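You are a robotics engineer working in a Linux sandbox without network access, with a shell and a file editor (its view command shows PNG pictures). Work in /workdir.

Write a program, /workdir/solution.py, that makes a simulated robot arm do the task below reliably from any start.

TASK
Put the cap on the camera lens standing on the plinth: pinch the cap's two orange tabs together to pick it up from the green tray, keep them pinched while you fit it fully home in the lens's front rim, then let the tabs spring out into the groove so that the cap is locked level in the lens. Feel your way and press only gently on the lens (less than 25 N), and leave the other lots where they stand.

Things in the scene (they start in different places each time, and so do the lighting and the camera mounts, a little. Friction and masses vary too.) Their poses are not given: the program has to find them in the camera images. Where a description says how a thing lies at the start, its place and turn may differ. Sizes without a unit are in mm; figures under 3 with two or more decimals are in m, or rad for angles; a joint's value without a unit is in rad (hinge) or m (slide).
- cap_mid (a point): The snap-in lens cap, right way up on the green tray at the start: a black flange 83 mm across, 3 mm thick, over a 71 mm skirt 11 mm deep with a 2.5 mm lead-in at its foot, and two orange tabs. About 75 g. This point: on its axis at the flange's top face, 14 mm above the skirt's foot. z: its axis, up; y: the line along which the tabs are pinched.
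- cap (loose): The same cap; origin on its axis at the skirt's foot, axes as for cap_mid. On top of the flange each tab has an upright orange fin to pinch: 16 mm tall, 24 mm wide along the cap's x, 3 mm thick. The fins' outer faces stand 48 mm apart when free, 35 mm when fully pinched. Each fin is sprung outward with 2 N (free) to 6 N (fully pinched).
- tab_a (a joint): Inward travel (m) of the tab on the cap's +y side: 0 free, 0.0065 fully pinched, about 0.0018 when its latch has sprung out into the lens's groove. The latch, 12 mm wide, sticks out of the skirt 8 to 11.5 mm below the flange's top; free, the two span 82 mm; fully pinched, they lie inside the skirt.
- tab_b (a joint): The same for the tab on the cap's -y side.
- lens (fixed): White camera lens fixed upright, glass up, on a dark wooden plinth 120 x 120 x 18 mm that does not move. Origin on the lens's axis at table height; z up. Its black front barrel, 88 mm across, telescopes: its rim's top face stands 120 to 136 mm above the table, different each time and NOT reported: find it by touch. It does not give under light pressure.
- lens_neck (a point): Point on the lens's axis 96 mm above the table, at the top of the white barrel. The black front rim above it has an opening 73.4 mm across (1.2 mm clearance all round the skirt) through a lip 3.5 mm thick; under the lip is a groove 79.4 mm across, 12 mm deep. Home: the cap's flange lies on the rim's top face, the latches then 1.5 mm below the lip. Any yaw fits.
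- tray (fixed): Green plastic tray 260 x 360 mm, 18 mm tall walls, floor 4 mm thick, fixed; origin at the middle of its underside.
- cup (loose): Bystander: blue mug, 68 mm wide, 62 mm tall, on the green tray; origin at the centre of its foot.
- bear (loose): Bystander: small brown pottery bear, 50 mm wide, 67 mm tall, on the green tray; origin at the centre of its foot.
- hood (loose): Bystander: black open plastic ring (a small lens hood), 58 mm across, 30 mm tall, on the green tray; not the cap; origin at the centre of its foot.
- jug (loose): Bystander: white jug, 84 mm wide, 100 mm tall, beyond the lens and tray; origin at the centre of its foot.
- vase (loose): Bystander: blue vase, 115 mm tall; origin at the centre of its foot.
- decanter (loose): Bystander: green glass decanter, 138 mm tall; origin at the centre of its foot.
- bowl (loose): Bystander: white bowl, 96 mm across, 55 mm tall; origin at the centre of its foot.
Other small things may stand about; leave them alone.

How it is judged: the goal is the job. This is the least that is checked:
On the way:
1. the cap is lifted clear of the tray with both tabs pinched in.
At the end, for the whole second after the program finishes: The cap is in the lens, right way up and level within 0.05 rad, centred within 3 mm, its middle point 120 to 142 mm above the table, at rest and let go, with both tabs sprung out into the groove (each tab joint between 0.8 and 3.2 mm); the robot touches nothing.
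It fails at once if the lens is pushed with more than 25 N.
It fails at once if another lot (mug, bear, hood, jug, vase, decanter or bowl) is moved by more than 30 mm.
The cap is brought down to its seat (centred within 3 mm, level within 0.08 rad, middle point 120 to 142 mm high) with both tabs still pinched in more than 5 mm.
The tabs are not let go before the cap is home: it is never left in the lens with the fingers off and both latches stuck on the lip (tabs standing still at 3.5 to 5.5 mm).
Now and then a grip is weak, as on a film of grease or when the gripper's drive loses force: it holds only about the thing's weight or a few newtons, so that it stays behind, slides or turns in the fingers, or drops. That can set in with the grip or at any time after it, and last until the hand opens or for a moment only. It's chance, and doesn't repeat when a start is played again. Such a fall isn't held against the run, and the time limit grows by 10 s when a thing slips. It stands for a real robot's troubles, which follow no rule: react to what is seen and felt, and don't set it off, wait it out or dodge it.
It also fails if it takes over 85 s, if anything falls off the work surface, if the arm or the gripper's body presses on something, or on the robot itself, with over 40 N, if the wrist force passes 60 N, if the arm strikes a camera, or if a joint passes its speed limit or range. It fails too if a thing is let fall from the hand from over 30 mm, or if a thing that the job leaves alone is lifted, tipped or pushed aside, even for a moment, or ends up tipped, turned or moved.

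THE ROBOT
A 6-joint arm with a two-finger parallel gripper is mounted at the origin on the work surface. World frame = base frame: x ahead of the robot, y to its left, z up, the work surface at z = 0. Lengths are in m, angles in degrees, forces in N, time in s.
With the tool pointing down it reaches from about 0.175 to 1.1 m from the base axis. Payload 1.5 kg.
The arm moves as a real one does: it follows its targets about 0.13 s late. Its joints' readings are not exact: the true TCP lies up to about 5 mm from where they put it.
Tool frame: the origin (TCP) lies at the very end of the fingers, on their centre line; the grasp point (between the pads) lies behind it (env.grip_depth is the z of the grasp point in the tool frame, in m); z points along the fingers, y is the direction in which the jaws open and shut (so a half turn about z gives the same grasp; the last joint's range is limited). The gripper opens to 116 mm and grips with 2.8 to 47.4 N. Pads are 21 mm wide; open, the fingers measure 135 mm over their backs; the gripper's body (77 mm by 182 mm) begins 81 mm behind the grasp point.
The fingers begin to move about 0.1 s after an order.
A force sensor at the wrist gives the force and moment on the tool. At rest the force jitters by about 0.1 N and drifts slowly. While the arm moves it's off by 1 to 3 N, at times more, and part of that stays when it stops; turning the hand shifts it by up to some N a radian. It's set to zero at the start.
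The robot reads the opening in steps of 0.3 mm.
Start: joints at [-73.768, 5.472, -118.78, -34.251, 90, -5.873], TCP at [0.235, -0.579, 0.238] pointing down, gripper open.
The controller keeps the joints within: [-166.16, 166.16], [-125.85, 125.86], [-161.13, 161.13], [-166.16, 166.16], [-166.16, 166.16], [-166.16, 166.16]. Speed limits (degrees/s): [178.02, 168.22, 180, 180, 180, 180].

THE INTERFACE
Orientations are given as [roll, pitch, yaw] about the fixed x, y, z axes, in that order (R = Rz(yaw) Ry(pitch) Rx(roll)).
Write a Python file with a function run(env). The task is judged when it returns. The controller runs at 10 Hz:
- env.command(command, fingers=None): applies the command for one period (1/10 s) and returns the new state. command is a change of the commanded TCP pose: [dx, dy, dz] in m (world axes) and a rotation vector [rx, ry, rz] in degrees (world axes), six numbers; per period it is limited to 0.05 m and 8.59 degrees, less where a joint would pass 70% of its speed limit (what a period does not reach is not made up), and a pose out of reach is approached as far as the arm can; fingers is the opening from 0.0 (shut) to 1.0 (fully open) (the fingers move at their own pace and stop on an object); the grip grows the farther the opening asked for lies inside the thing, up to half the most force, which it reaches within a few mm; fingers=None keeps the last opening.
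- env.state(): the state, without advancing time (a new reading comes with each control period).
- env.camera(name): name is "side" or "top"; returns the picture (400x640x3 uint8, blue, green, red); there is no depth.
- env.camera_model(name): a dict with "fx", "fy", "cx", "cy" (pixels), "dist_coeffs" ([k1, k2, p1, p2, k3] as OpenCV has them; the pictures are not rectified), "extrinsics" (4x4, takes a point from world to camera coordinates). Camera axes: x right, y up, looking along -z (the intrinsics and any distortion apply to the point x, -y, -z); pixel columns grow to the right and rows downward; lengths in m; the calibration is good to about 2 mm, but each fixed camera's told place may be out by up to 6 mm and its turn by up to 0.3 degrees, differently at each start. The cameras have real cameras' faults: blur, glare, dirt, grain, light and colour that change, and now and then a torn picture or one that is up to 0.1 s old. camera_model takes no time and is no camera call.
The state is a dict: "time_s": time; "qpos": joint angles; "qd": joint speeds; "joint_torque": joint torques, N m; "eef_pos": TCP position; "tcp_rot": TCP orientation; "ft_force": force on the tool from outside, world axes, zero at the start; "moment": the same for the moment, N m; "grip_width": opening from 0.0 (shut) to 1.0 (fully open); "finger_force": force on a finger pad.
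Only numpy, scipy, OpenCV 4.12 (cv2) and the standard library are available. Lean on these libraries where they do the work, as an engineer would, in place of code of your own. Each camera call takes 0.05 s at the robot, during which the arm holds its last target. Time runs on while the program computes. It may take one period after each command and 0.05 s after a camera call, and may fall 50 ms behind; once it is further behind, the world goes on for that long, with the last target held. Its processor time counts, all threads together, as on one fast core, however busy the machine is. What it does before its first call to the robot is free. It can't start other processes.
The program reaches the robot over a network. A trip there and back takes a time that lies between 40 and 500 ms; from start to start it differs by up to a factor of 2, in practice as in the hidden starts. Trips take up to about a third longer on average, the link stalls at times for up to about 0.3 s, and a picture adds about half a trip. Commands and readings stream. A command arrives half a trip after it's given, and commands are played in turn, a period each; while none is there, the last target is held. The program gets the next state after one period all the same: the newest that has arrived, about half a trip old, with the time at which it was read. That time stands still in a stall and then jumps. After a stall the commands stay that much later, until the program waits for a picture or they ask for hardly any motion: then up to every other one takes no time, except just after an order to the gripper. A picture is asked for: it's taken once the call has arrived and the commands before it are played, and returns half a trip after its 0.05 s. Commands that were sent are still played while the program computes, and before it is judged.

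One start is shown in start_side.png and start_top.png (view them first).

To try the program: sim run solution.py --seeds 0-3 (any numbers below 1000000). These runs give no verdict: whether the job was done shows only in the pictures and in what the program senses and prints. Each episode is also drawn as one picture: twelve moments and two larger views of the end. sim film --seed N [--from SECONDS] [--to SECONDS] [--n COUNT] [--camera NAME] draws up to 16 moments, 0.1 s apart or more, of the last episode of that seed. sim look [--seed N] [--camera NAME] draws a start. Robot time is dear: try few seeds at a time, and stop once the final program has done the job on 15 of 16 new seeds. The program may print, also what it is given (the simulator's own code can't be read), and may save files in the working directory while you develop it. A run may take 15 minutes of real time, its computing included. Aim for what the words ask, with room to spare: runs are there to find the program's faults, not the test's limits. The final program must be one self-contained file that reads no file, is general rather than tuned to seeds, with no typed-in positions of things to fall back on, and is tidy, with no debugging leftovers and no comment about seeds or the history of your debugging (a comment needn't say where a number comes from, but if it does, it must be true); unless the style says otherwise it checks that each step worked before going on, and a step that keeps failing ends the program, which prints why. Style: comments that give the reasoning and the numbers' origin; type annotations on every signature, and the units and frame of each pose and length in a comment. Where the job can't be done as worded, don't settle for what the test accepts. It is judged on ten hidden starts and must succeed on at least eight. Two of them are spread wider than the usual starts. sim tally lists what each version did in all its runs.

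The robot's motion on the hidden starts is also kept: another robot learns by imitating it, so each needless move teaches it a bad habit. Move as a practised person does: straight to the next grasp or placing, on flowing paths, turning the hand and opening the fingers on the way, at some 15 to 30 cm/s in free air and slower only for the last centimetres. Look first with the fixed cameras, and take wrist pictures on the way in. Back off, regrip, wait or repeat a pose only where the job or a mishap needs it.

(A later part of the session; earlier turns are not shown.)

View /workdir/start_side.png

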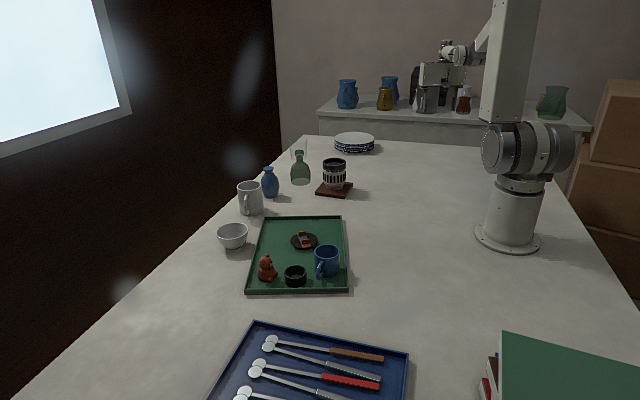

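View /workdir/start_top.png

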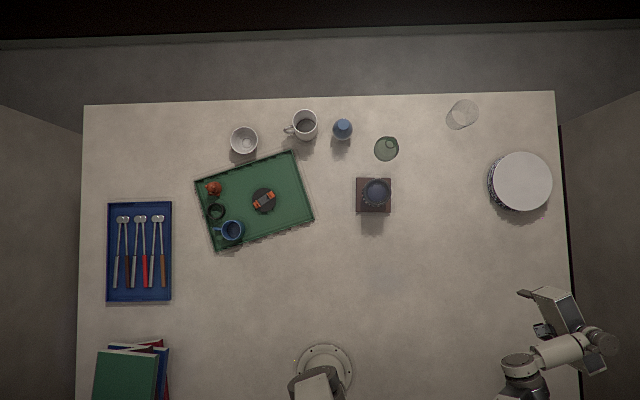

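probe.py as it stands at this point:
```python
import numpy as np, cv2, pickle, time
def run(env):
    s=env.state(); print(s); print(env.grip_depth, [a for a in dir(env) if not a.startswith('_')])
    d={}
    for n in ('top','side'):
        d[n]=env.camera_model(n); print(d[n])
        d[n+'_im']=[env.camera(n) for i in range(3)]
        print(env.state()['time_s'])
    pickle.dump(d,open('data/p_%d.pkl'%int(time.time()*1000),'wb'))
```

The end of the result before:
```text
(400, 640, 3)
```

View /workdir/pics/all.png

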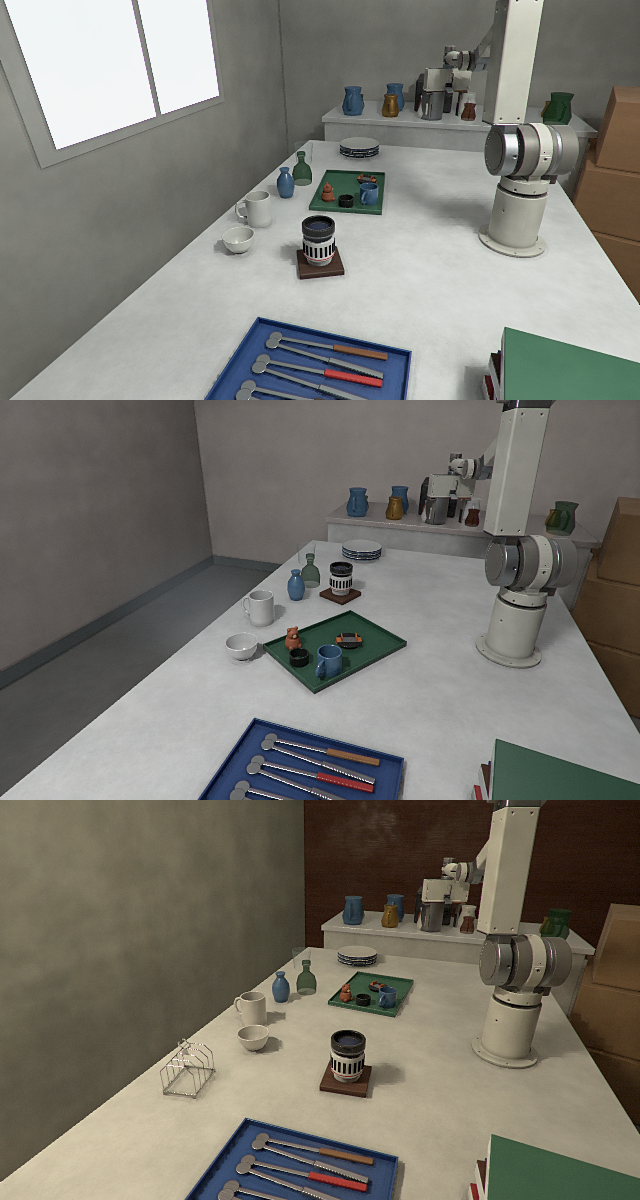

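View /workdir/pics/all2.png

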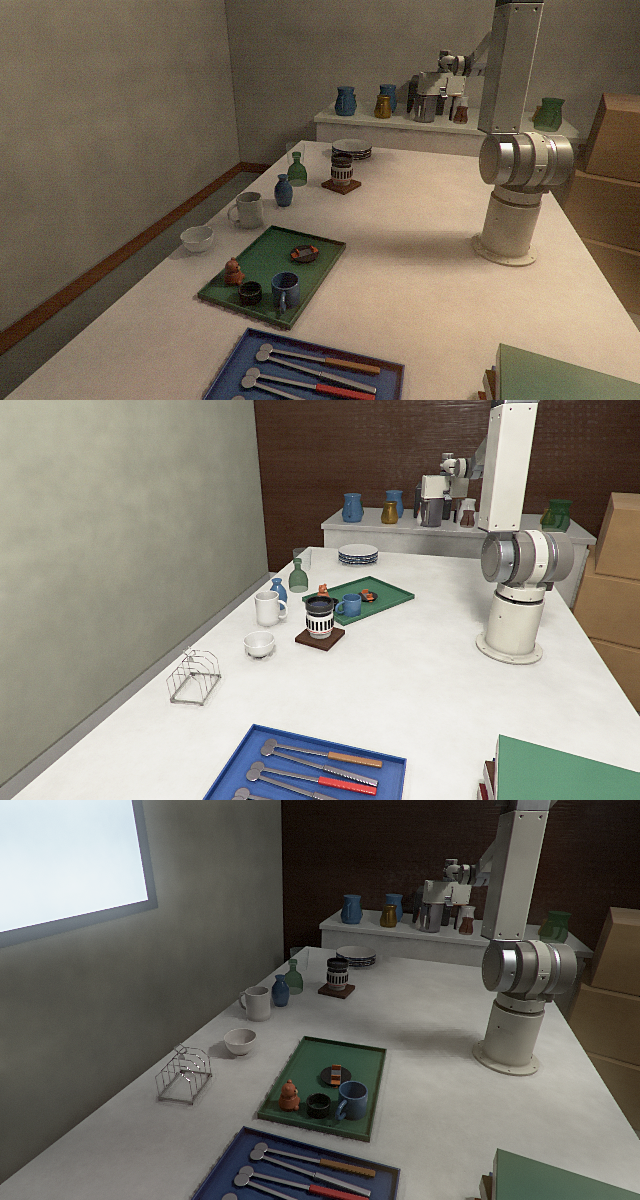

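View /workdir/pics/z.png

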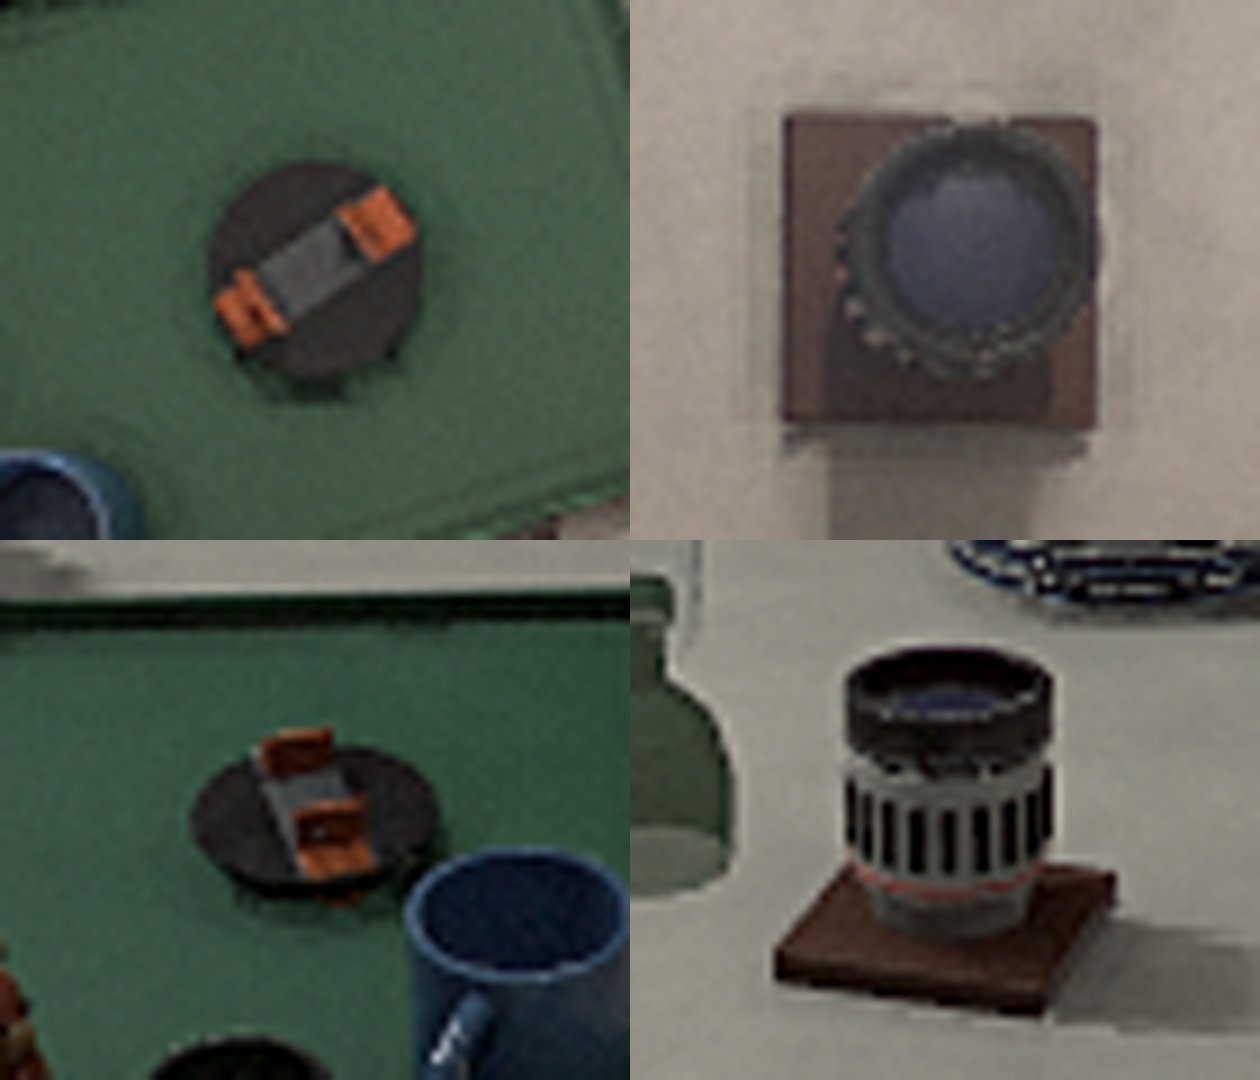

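```bash
cd /workdir; rm data/*; cat > probe.py <<'E'
import numpy as np, cv2, pickle, time
def run(env):
    d={}
    for n in ('top','side'):
        d[n]=env.camera_model(n)
        d[n+'_im']=env.camera(n)
    f='data/p_%d.pkl'%int(time.time()*1000)
    print(f, env.state()['time_s'])
    pickle.dump(d,open(f,'wb'))
E
sim run probe.py --seeds 0-23 > probe.log; grep -E "^seed|data/" probe.log | paste - - | awk '{print $2,$6,$7}' | tr -d : | while read s f t; do mv $f data/s$s.pkl; echo -n "$t "; done; ls data
python3 -c "
import cv2,numpy as np,pickle
D=[pickle.load(open(f'data/s{i}.pkl','rb')) for i in range(24)]
ims=[d['top_im'][90:400,120:520] for d in D]
cv2.imwrite('pics/all.png',np.vstack([np.hstack(ims[i:i+4]) for i in range(0,24,4)]))
for d in D[:8]:
  for n in ('top','side'):
    print(np.linalg.inv(d[n]['extrinsics'])[:3,3].round(3),end=' ')
  print()
"
```

View /workdir/pics/all.png

```text
0.6083 0.4167 0.6333 0.5083 0.6 0.4417 0.575 0.6417 0.6667 0.55 0.625 0.7 0.6833 0.4667 0.45 0.425 0.5417 0.5 0.55 0.4167 0.575 0.4583 0.6917 0.6917 s0.pkl
s1.pkl
s10.pkl
s11.pkl
s12.pkl
s13.pkl
s14.pkl
s15.pkl
s16.pkl
s17.pkl
s18.pkl
s19.pkl
s2.pkl
s20.pkl
s21.pkl
s22.pkl
s23.pkl
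s3.pkl
s4.pkl
s5.pkl
s6.pkl
s7.pkl
s8.pkl
s9.pkl
[ 0.471 -0.014  1.266] [0.252 1.053 0.597] 
[ 0.454 -0.003  1.287] [0.252 1.068 0.612] 
[0.465 0.014 1.293] [0.248 1.072 0.634] 
[ 0.478 -0.003  1.294] [0.232 1.077 0.598] 
[ 0.455 -0.017  1.291] [0.268 1.041 0.626] 
[0.464 0.008 1.278] [0.235 1.064 0.617] 
[ 0.491 -0.018  1.281] [0.252 1.054 0.611] 
[ 0.451 -0.013  1.271] [0.234 1.049 0.618]
```

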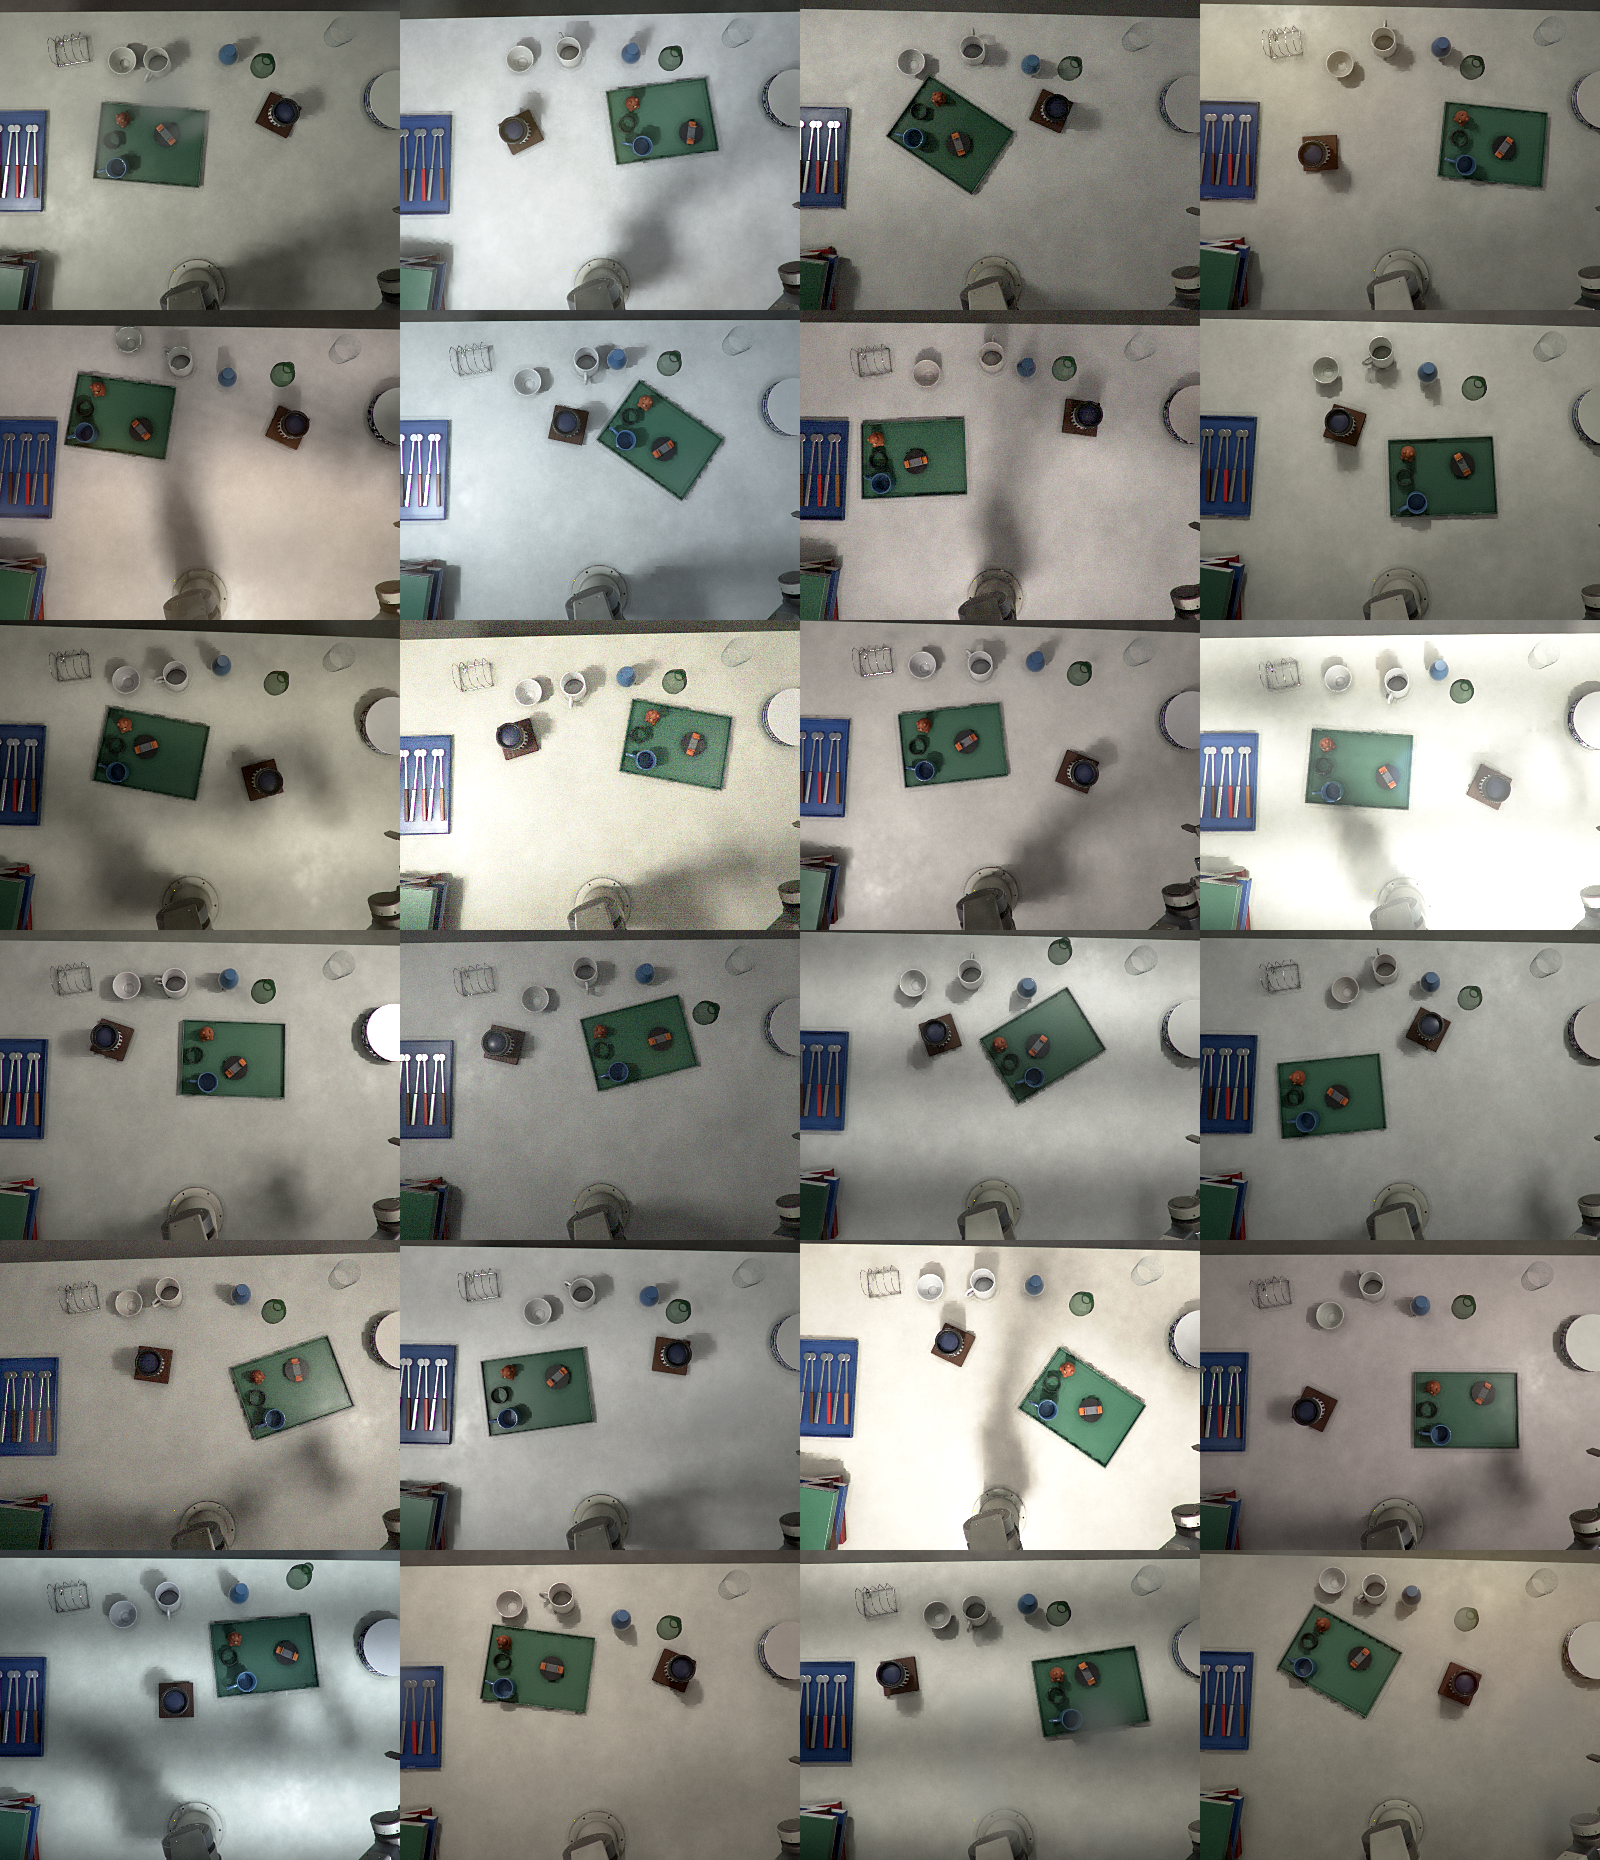

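```bash
cd /workdir; cat > vis.py <<'E'
import numpy as np, cv2
from scipy.optimize import least_squares
class Camera:
    def __init__(s,m):
        s.K=np.array([[m['fx'],0,m['cx']],[0,m['fy'],m['cy']],[0,0,1.]]); s.dist=np.asarray(m['dist_coeffs'],float)
        E=np.diag([1.,-1,-1,1])@np.asarray(m['extrinsics']); s.R=E[:3,:3]; s.t=E[:3,3]; s.centre=-s.R.T@s.t
    def project(s,p):
        q=p.reshape(-1,3)@s.R.T+s.t; x=q[:,0]/q[:,2]; y=q[:,1]/q[:,2]; r=x*x+y*y; k1,k2,p1,p2,k3=s.dist
        g=1+r*(k1+r*(k2+r*k3))
        u=x*g+2*p1*x*y+p2*(r+2*x*x); v=y*g+p1*(r+2*y*y)+2*p2*x*y
        return np.stack([u*s.K[0,0]+s.K[0,2],v*s.K[1,1]+s.K[1,2]],-1).reshape(p.shape[:-1]+(2,))
    def plan(s,im,z,xs,ys,interp=cv2.INTER_LINEAR):
        X,Y=np.meshgrid(xs,ys); uv=s.project(np.stack([X,Y,np.full_like(X,z)],-1)).astype(np.float32)
        return cv2.remap(im,uv,None,interp,borderMode=cv2.BORDER_REPLICATE)
G=0.004
xs=np.arange(0.15,0.9,G); ys=np.arange(-0.6,0.6,G)
def feats(im):
    f=im.astype(np.float32); return f
def cap_coarse(cam,im):
    P=cam.plan(im,0.02,xs,ys).astype(np.float32); b,g,r=cv2.split(P)
    F=cv2.merge([(r-g)*1.5,(b+g+r)/3])
    n=14; X,Y=np.meshgrid(np.arange(-n*3-1,n*3+2)*G/3,np.arange(-n*3-1,n*3+2)*G/3); best=(-1,)
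    for a in np.radians(np.arange(0,180,15)):
        u=X*np.cos(a)+Y*np.sin(a); v=-X*np.sin(a)+Y*np.cos(a)
        T=np.zeros(X.shape+(2,),np.float32); T[:]=(-45,70); T[np.hypot(u,v)<.0415]=(3,40)
        T[(abs(u)<.012)&(abs(v)<.04)]=(120,90); T[(abs(u)<.012)&(abs(v)<.021)]=(3,85)
        T=cv2.resize(T,(2*n+1,)*2,interpolation=cv2.INTER_AREA)
        S=cv2.matchTemplate(F,T,cv2.TM_CCOEFF_NORMED); _,m,_,l=cv2.minMaxLoc(S)
        if m>best[0]:
            S2=S.copy(); cv2.circle(S2,l,15,-1,-1); best=(m,xs[l[0]+n],ys[l[1]+n],a,S2.max())
    return best
def lens_coarse(cam,im):
    P=cam.plan(im,0.018,xs,ys).astype(np.float32); b,g,r=cv2.split(P)
    F=cv2.merge([(r-g)*3,(b+g+r)/3])
    n=20; X,Y=np.meshgrid(np.arange(-n*3-1,n*3+2)*G/3,np.arange(-n*3-1,n*3+2)*G/3); best=(-1,)
    for a in np.radians(np.arange(0,90,15)):
        u=X*np.cos(a)+Y*np.sin(a); v=-X*np.sin(a)+Y*np.cos(a)
        T=np.zeros(X.shape+(2,),np.float32); T[:]=(0,140); T[(abs(u)<.06)&(abs(v)<.06)]=(70,45);T[np.hypot(u,v)<.048]=(0,40)
        T=cv2.resize(T,(2*n+1,)*2,interpolation=cv2.INTER_AREA)
        S=cv2.matchTemplate(F,T,cv2.TM_CCOEFF_NORMED); _,m,_,l=cv2.minMaxLoc(S)
        if m>best[0]:
            S2=S.copy(); cv2.circle(S2,l,20,-1,-1); best=(m,xs[l[0]+n],ys[l[1]+n],a,S2.max())
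    return best
def crop(im,uv,w,h,k):
    return cv2.resize(cv2.getRectSubPix(im,(w,h),tuple(map(float,np.round(uv)+.5))),None,fx=k,fy=k,interpolation=cv2.INTER_CUBIC)
if __name__=='__main__':
    import pickle,time
    rows=[]
    for i in range(24):
        d=pickle.load(open(f'data/s{i}.pkl','rb')); T=Camera(d['top']); S=Camera(d['side']); t=time.time()
        c=cap_coarse(T,d['top_im']); l=lens_coarse(T,d['top_im']); print(i,np.round(c,3),np.round(l,3),round(time.time()-t,2))
        C=np.array([c[1],c[2],.018]); L=np.array([l[1],l[2],.07])
        rows.append(np.hstack([crop(d['top_im'],T.project(C),36,36,8),crop(d['side_im'],S.project(C),48,48,6),crop(d['top_im'],T.project(L),48,48,6),crop(d['side_im'],S.project(L),72,72,4),crop(d['top_im'],T.project(np.array([.02,0,0])),72,72,4)]))
    g=lambda a:(255*(a/255)**.7).astype(np.uint8)
    cv2.imwrite('pics/all.png',g(np.vstack(rows[:6])));cv2.imwrite('pics/all2.png',g(np.vstack(rows[8:14])))
E
python3 vis.py
```

View /workdir/pics/all.png

View /workdir/pics/all2.png

```text
0 [0.836 0.514 0.104 2.356 0.393] [ 0.784  0.578 -0.28   1.047  0.464] 0.09
1 [ 0.901  0.506 -0.308  1.309  0.473] [0.767 0.522 0.284 0.524 0.498] 0.08
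2 [0.851 0.478 0.132 1.833 0.43 ] [ 0.749  0.598 -0.192  1.047  0.465] 0.08
3 [ 0.907  0.45  -0.348  1.047  0.446] [0.706 0.414 0.292 0.    0.515] 0.08
4 [0.928 0.558 0.216 2.356 0.417] [ 0.761  0.574 -0.3    1.047  0.46 ] 0.08
5 [ 0.934  0.478 -0.224  0.524  0.409] [0.858 0.566 0.1   1.309 0.524] 0.08
6 [0.891 0.446 0.272 0.262 0.417] [ 0.697  0.61  -0.3    1.309  0.419] 0.08
7 [ 0.885  0.446 -0.204  2.094  0.45 ] [0.82  0.566 0.204 1.309 0.54 ] 0.08
8 [0.903 0.526 0.164 0.262 0.371] [ 0.775  0.422 -0.236  0.262  0.48 ] 0.08
9 [ 0.848  0.542 -0.324  1.047  0.445] [0.688 0.578 0.288 0.262 0.4  ] 0.08
10 [0.917 0.522 0.104 0.524 0.359] [ 0.718  0.43  -0.292  1.309  0.471] 0.08
11 [0.917 0.426 0.056 2.094 0.474] [ 0.798  0.39  -0.296  1.047  0.52 ] 0.08
12 [ 0.869  0.494 -0.132  0.785  0.437] [0.757 0.59  0.3   1.309 0.484] 0.08
13 [ 0.898  0.59  -0.204  0.262  0.409] [0.66  0.578 0.34  1.309 0.486] 0.08
14 [ 0.807  0.554 -0.14   0.785  0.307] [0.763 0.578 0.204 0.262 0.528] 0.08
15 [0.936 0.382 0.228 2.618 0.446] [ 0.803  0.618 -0.08   1.047  0.509] 0.08
16 [ 0.829  0.526 -0.324  1.833  0.394] [0.765 0.554 0.176 1.309 0.458] 0.08
17 [0.875 0.482 0.164 0.785 0.378] [ 0.784  0.562 -0.228  0.     0.528] 0.08
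18 [ 0.891  0.37  -0.3    0.     0.383] [0.801 0.586 0.18  1.047 0.499] 0.08
19 [ 0.9    0.454 -0.296  1.047  0.461] [0.73  0.398 0.288 1.047 0.495] 0.08
20 [ 0.843  0.602 -0.328  2.88   0.443] [0.856 0.438 0.06  0.    0.603] 0.08
21 [0.933 0.582 0.152 2.88  0.365] [ 0.76   0.562 -0.276  1.047  0.528] 0.08
22 [ 0.919  0.538 -0.284  2.094  0.478] [0.704 0.534 0.36  0.262 0.529] 0.08
23 [0.944 0.578 0.136 0.785 0.39 ] [ 0.781  0.49  -0.216  1.047  0.488] 0.08
```

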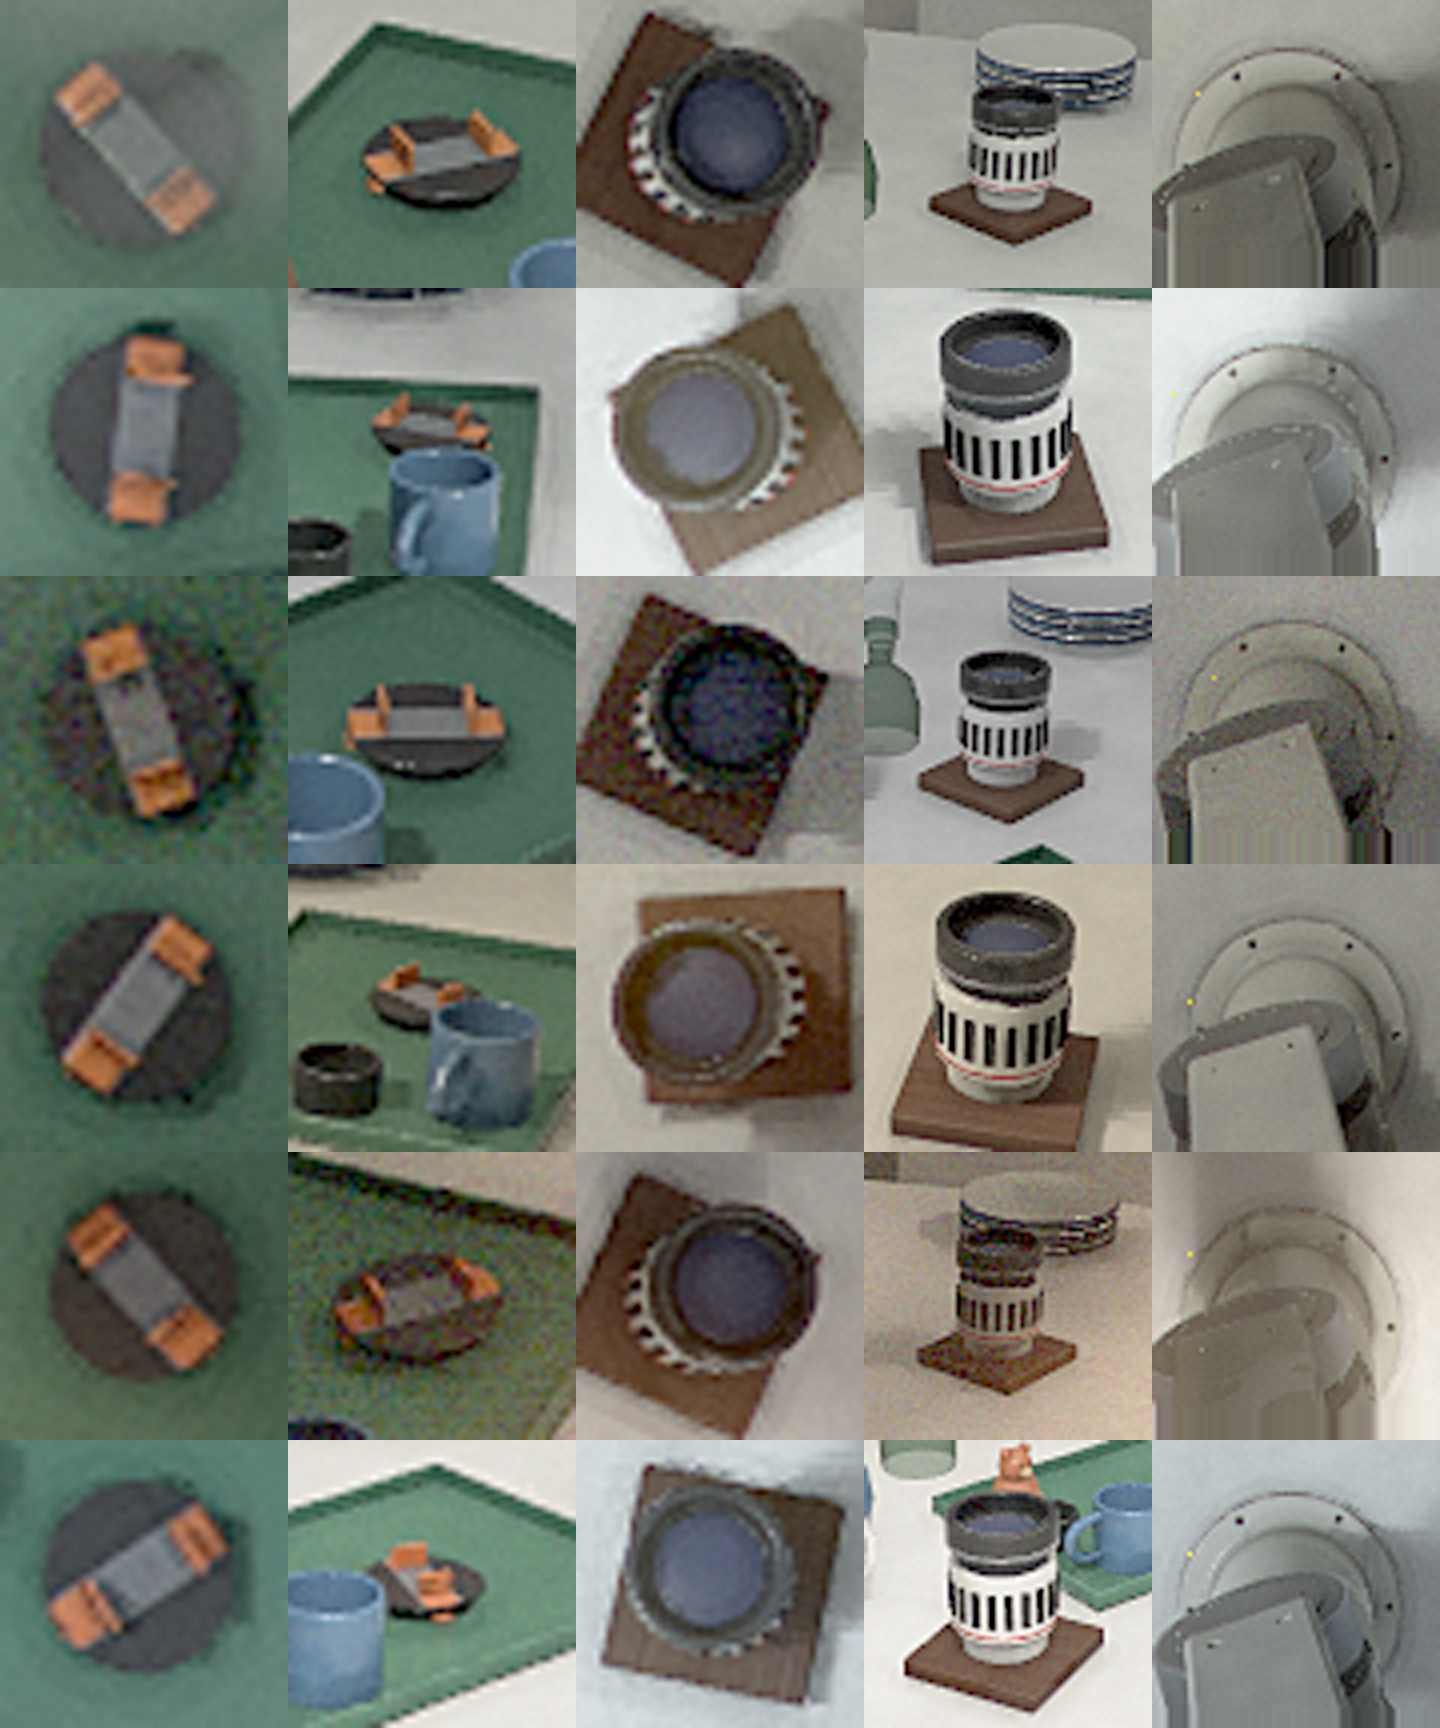

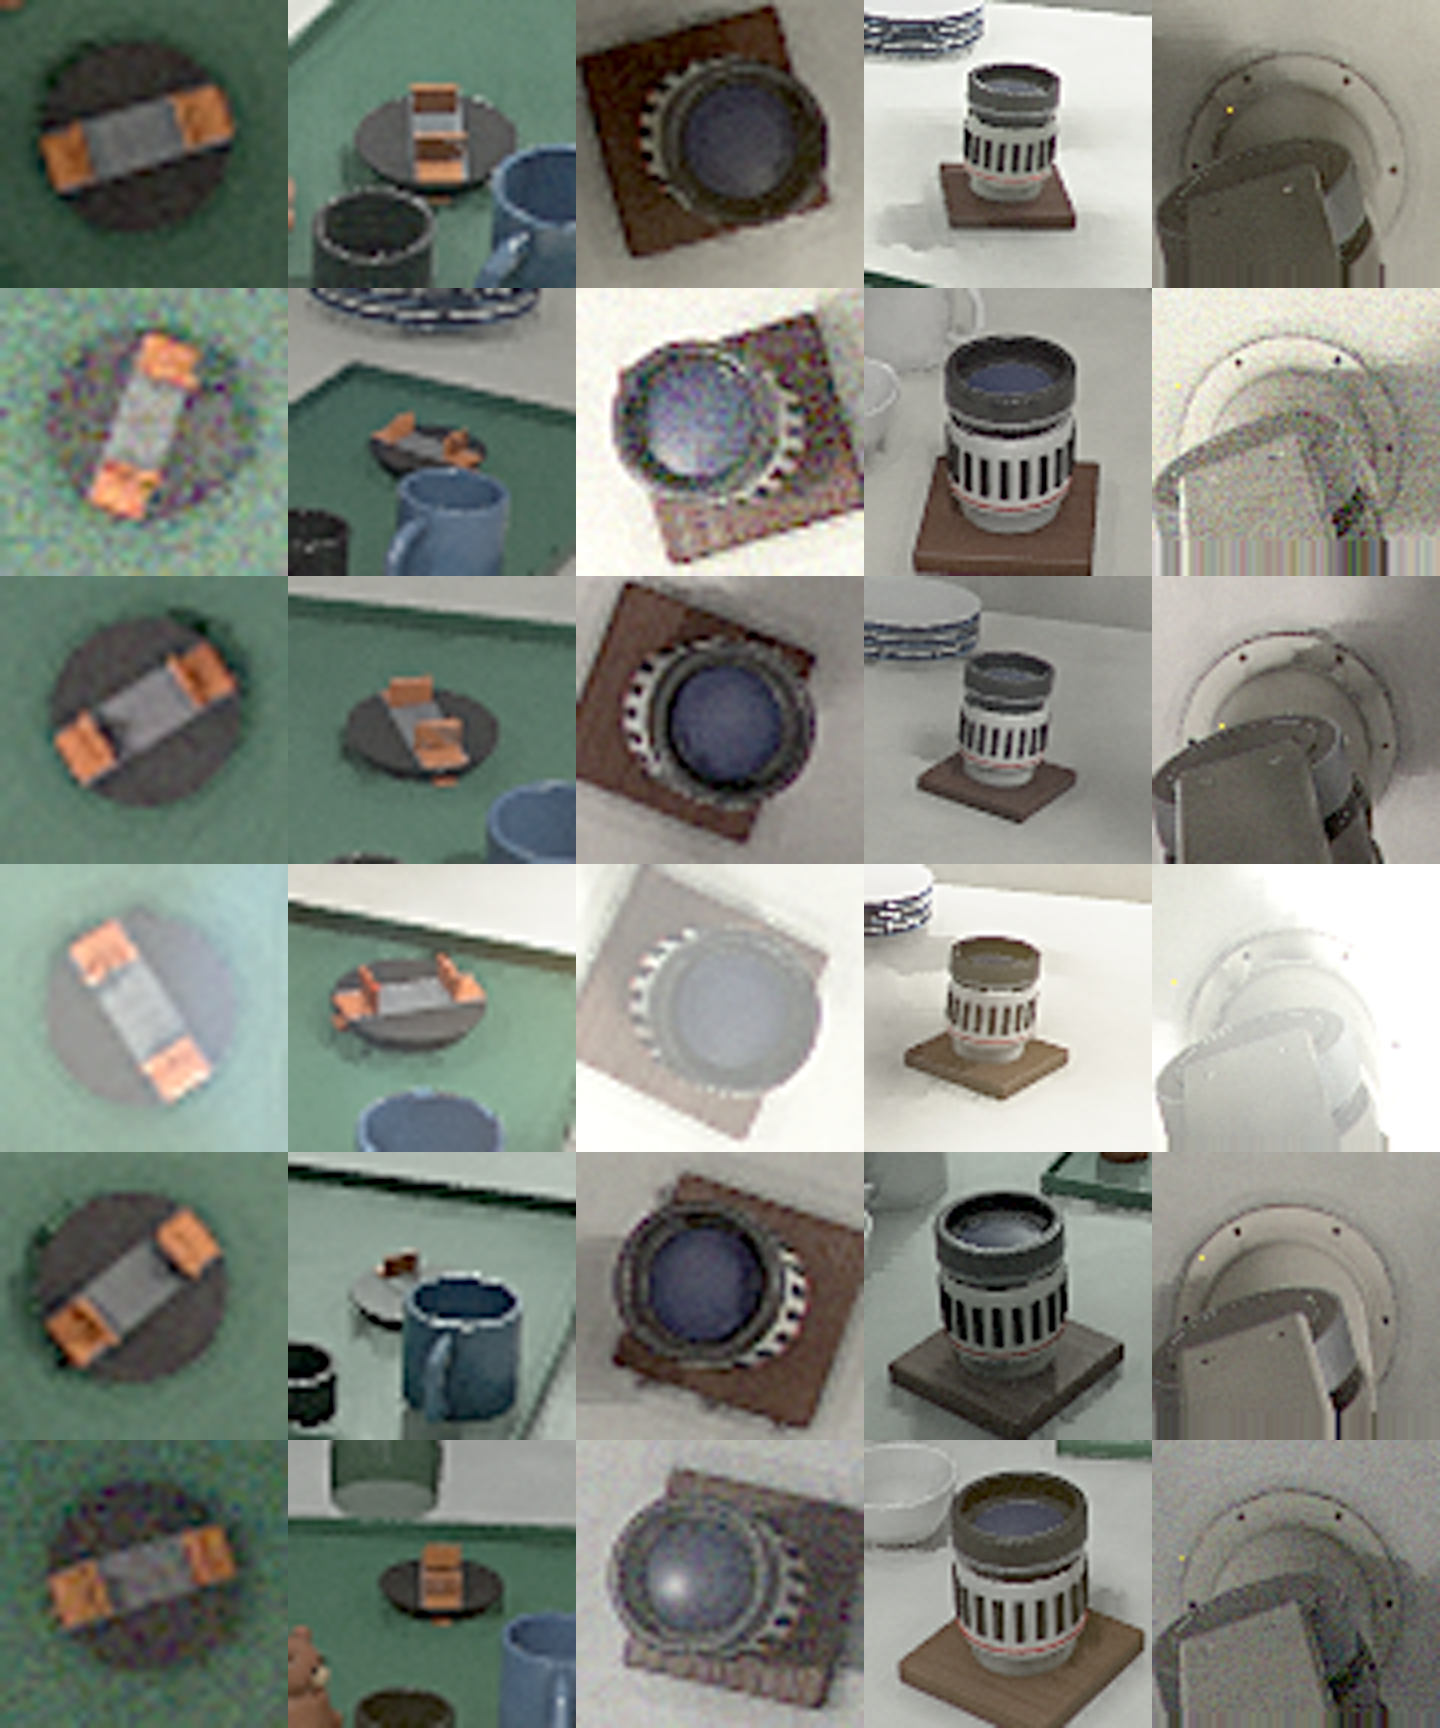

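```bash
cd /workdir; cat > fit.py <<'E'
from vis import *
import pickle,time
def ring(r,z,n=24):
    a=np.arange(n)*2*np.pi/n; r=r*1.005
    return np.stack([r*np.cos(a),r*np.sin(a),np.full(n,z)],1)
def cyl(r,z0,z1): return np.vstack([ring(r,z0),ring(r,z1)])
def box(x0,x1,y0,y1,z0,z1): return np.array([[x,y,z] for x in(x0,x1) for y in(y0,y1) for z in(z0,z1)])
def place(parts,x,y,z,a):
    R=np.array([[np.cos(a),-np.sin(a),0],[np.sin(a),np.cos(a),0],[0,0,1]])
    return [p@R.T+[x,y,z] for p in parts]
GL=np.array([38,38,45,80,43,88,22,30,16])*1e-3
def lens_parts(h,g=GL):
    return [box(-.06,.06,-.06,.06,0,.018),box(-.06,.06,-.06,.06,.018,.018),cyl(g[0],.018,g[1]),cyl(g[2],g[1],g[3]),cyl(g[4],g[3],g[5]),
      cyl(.040,.096,h-g[6]),cyl(.044,h-g[6],h),ring(.044,h),ring(.0367,h),ring(g[7],h-g[8])]
def cover(cam,p,px):
    h=cv2.convexHull(cam.project(p).astype(np.float32))[:,0]
    e=np.roll(h,-1,0)-h; n=np.stack([e[:,1],-e[:,0]],1); n/=np.linalg.norm(n,axis=1,keepdims=True)+1e-9
    d=(n@px-(n*h).sum(1)[:,None]).max(0)
    return np.clip(.5-d/1.3,0,1)
class Patch:
    def __init__(s,cam,im,parts,margin=3):
        uv=cam.project(np.vstack(parts)); m=np.zeros(im.shape[:2],np.uint8)
        cv2.fillConvexPoly(m,cv2.convexHull(np.round(uv).astype(np.int32)),1); m=cv2.dilate(m,np.ones((2*margin+1,)*2,np.uint8))
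        v,u=np.nonzero(m); s.px=np.stack([u,v]).astype(np.float32); s.c=im[v,u].astype(float); s.cam=cam; s.w=np.ones(len(u)); s.u,s.v=u,v
        s.lin=((s.px-s.px.mean(1,keepdims=True))/s.px.std()).T
    def res(s,parts,clip=False):
        cs=[cover(s.cam,p,s.px) for p in parts]
        if clip: cs[-1]=np.minimum(cs[-1],cs[-2])
        rest=np.ones(len(s.c)); cols=[]
        for c in cs[::-1]: cols.append(c*rest); rest=rest*(1-c)
        A=np.column_stack(cols+[rest,s.lin,s.lin*rest[:,None]]); Aw=A*s.w[:,None]**2
        s.model=A@np.linalg.solve(Aw.T@A+1e-3*np.eye(A.shape[1]),Aw.T@s.c)
        return ((s.model-s.c)*s.w[:,None]).ravel()
    def reweight(s):
        e=np.linalg.norm(s.model-s.c,axis=1); s.w=1/np.sqrt(1+(e/(3*np.median(e)))**2)
def solve(patches,f,p0,scale,iters=6):
    p=np.array(p0,float)
    for it in range(iters):
        r=f(p); J=np.stack([(f(p+d)-r) for d in np.diag(scale)*.3],1)/.3
        p+=np.linalg.lstsq(J,-r,rcond=None)[0].clip(-5,5)*scale
        f(p); [q.reweight() for q in patches]
    return p
def show(P,im,k):
    a=im.copy(); a[P.v,P.u]=P.model.clip(0,255); c=P.px.mean(1); n=216//k
    return np.hstack([crop(im,c,n,n,k),crop(a,c,n,n,k)])
if __name__=='__main__':
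    rows=[];gs=[]
    for i in range(24):
        d=pickle.load(open(f'data/s{i}.pkl','rb')); T=Camera(d['top']); S=Camera(d['side'])
        l=lens_coarse(T,d['top_im']); t=time.time()
        p=np.array([l[1],l[2],l[1],l[2],np.pi/2*0+l[3],.128,*GL])
        for k in range(3):
            A=Patch(T,d['top_im'],place(lens_parts(p[5]),p[0],p[1],0,p[4]),4);B=Patch(S,d['side_im'],place(lens_parts(p[5]),p[2],p[3],0,p[4]),4)
            def f(p):
                L=lens_parts(p[5],p[6:] if len(p)>6 else GL)
                return np.concatenate([A.res(place(L,p[0],p[1],0,p[4]),True),B.res(place(L,p[2],p[3],0,p[4]),True)])
            n=6 if k<2 else 15
            p[:n]=solve([A,B],f,p[:n],np.array([1e-3]*4+[.02]+[1e-3]*10)[:n])
            if k==0: p[2:4]=p[:2]; p[5]=.128
        print(i,(np.r_[p[:2],p[2:4]-p[:2],p[5:]]*1e3).round(1),round(time.time()-t,2)); gs.append(p[6:])
        rows.append(np.hstack([show(A,d['top_im'],4),show(B,d['side_im'],3)]))
    print(np.median(gs,0)*1e3)
    cv2.imwrite('pics/all.png',np.vstack([np.hstack(rows[i:i+2]) for i in range(0,14,2)]))
E
OMP_NUM_THREADS=1 python3 fit.py
```

View /workdir/pics/all.png

```text
0 [ 575.6 -279.    -7.5   10.1  132.1   33.6   36.9   43.1   81.    42.1
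   80.3   20.2   27.2    7.6] 0.38
1 [520.2 280.5   4.5  -6.9 129.6  32.9  38.4  42.8  81.   42.7  80.7  20.8
  28.9  10.4] 0.43
2 [ 597.  -191.1    1.6    7.5  125.4   33.    40.3   43.7   81.7   42.3
  118.    20.    29.     9.9] 0.38
3 [4.166e+02 2.892e+02 4.000e-01 1.000e+00 1.286e+02 3.410e+01 3.800e+01
 4.390e+01 8.140e+01 4.130e+01 8.450e+01 2.190e+01 2.870e+01 1.060e+01] 0.44
4 [ 572.8 -296.     5.4   10.   131.1   34.6   36.6   43.4   80.7   40.8
   81.7   24.1   27.8   13.7] 0.39
5 [ 5.671e+02  1.006e+02  1.400e+00 -2.000e-01  1.318e+02  3.430e+01
  4.310e+01  4.410e+01  8.040e+01  4.050e+01  9.800e+01  2.340e+01
  2.910e+01  1.420e+01] 0.41
6 [ 608.2 -293.8    0.9   -4.9  133.    33.7   38.6   43.3   83.    41.6
   88.9   21.    27.7   13.2] 0.38
7 [566.1 203.    5.    5.8 132.7  33.   39.5  43.4  82.   41.7  85.6  19.9
  28.5  12.3] 0.44
8 [ 423.5 -236.9   -2.5  -10.3  129.9   33.    38.1   43.9   83.2   44.1
   84.7   18.9   28.9   10.2] 0.39
9 [577.8 284.9  -7.6  13.9 130.1  36.   45.7  43.9  78.8  39.8 108.   19.9
  29.6  16.2] 0.43
10 [ 4.297e+02 -2.876e+02 -4.000e-01  1.150e+01  1.283e+02  3.340e+01
  4.090e+01  4.340e+01  8.170e+01  4.090e+01  1.069e+02  2.000e+01
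  2.660e+01  9.800e+00] 0.37
11 [ 390.2 -295.4   13.3   -4.8  120.4   34.3   38.    43.3   80.4   41.7
   81.8   18.6   28.6   11.1] 0.38
12 [591.2 297.2   1.8   1.8 127.9  43.2  56.6  43.6  83.   41.2  99.1  18.4
  27.5  15.3] 0.45
13 [576.6 338.6  -5.6  -3.4 124.8  45.5  38.8  43.9  81.6  40.9  88.1  22.7
  27.    9.7] 0.43
14 [580.7 201.4   6.1  -1.6 125.6  43.4  31.1  44.7  83.7  41.   96.6  18.1
  28.4  16.8] 0.41
15 [617.6 -82.1  -3.5   9.  129.1  31.1  38.6  45.2  85.6  42.7  90.3  23.5
  28.5  12.7] 0.39
16 [554.  171.8   7.7   1.3 125.3  41.1  30.8  43.   87.4  43.5  86.8  21.
  29.4  14.9] 0.42
17 [ 560.2 -224.5    2.1   12.5  139.6   45.1   39.3   42.3   69.    43.2
   94.3   27.1   28.9   11.7] 0.38
18 [584.8 177.   -2.1   9.6 134.5  32.8  39.1  42.9  82.7  42.7  98.   22.9
  29.7   9.4] 0.42
19 [398.1 284.2   1.7   1.2 134.   41.4  35.1  43.2  84.9  42.1  88.   28.6
  29.6  16.9] 0.44
20 [439.3  60.2   5.7   2.1 125.4  31.8  39.7  44.2  83.5  41.9  92.9  17.9
  29.2  14.4] 0.4
21 [ 564.6 -270.2  -11.7    2.7  135.1   33.8   38.2   42.5   78.2   40.1
   78.8   21.    28.6   12.7] 0.38
22 [536.9 354.6  -0.6   0.9 120.3  44.   38.   43.2  81.4  41.6  91.9  18.5
  28.6  14.3] 0.44
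23 [ 493.3 -215.2    1.9    4.3  129.5   41.5   54.5   43.3   79.9   40.4
   99.3   24.6   29.3    4.8] 0.38
[34.20048242 38.59677509 43.37484636 81.656632   41.65591823 89.60922198
 20.86692933 28.6852625  12.50159025]
```

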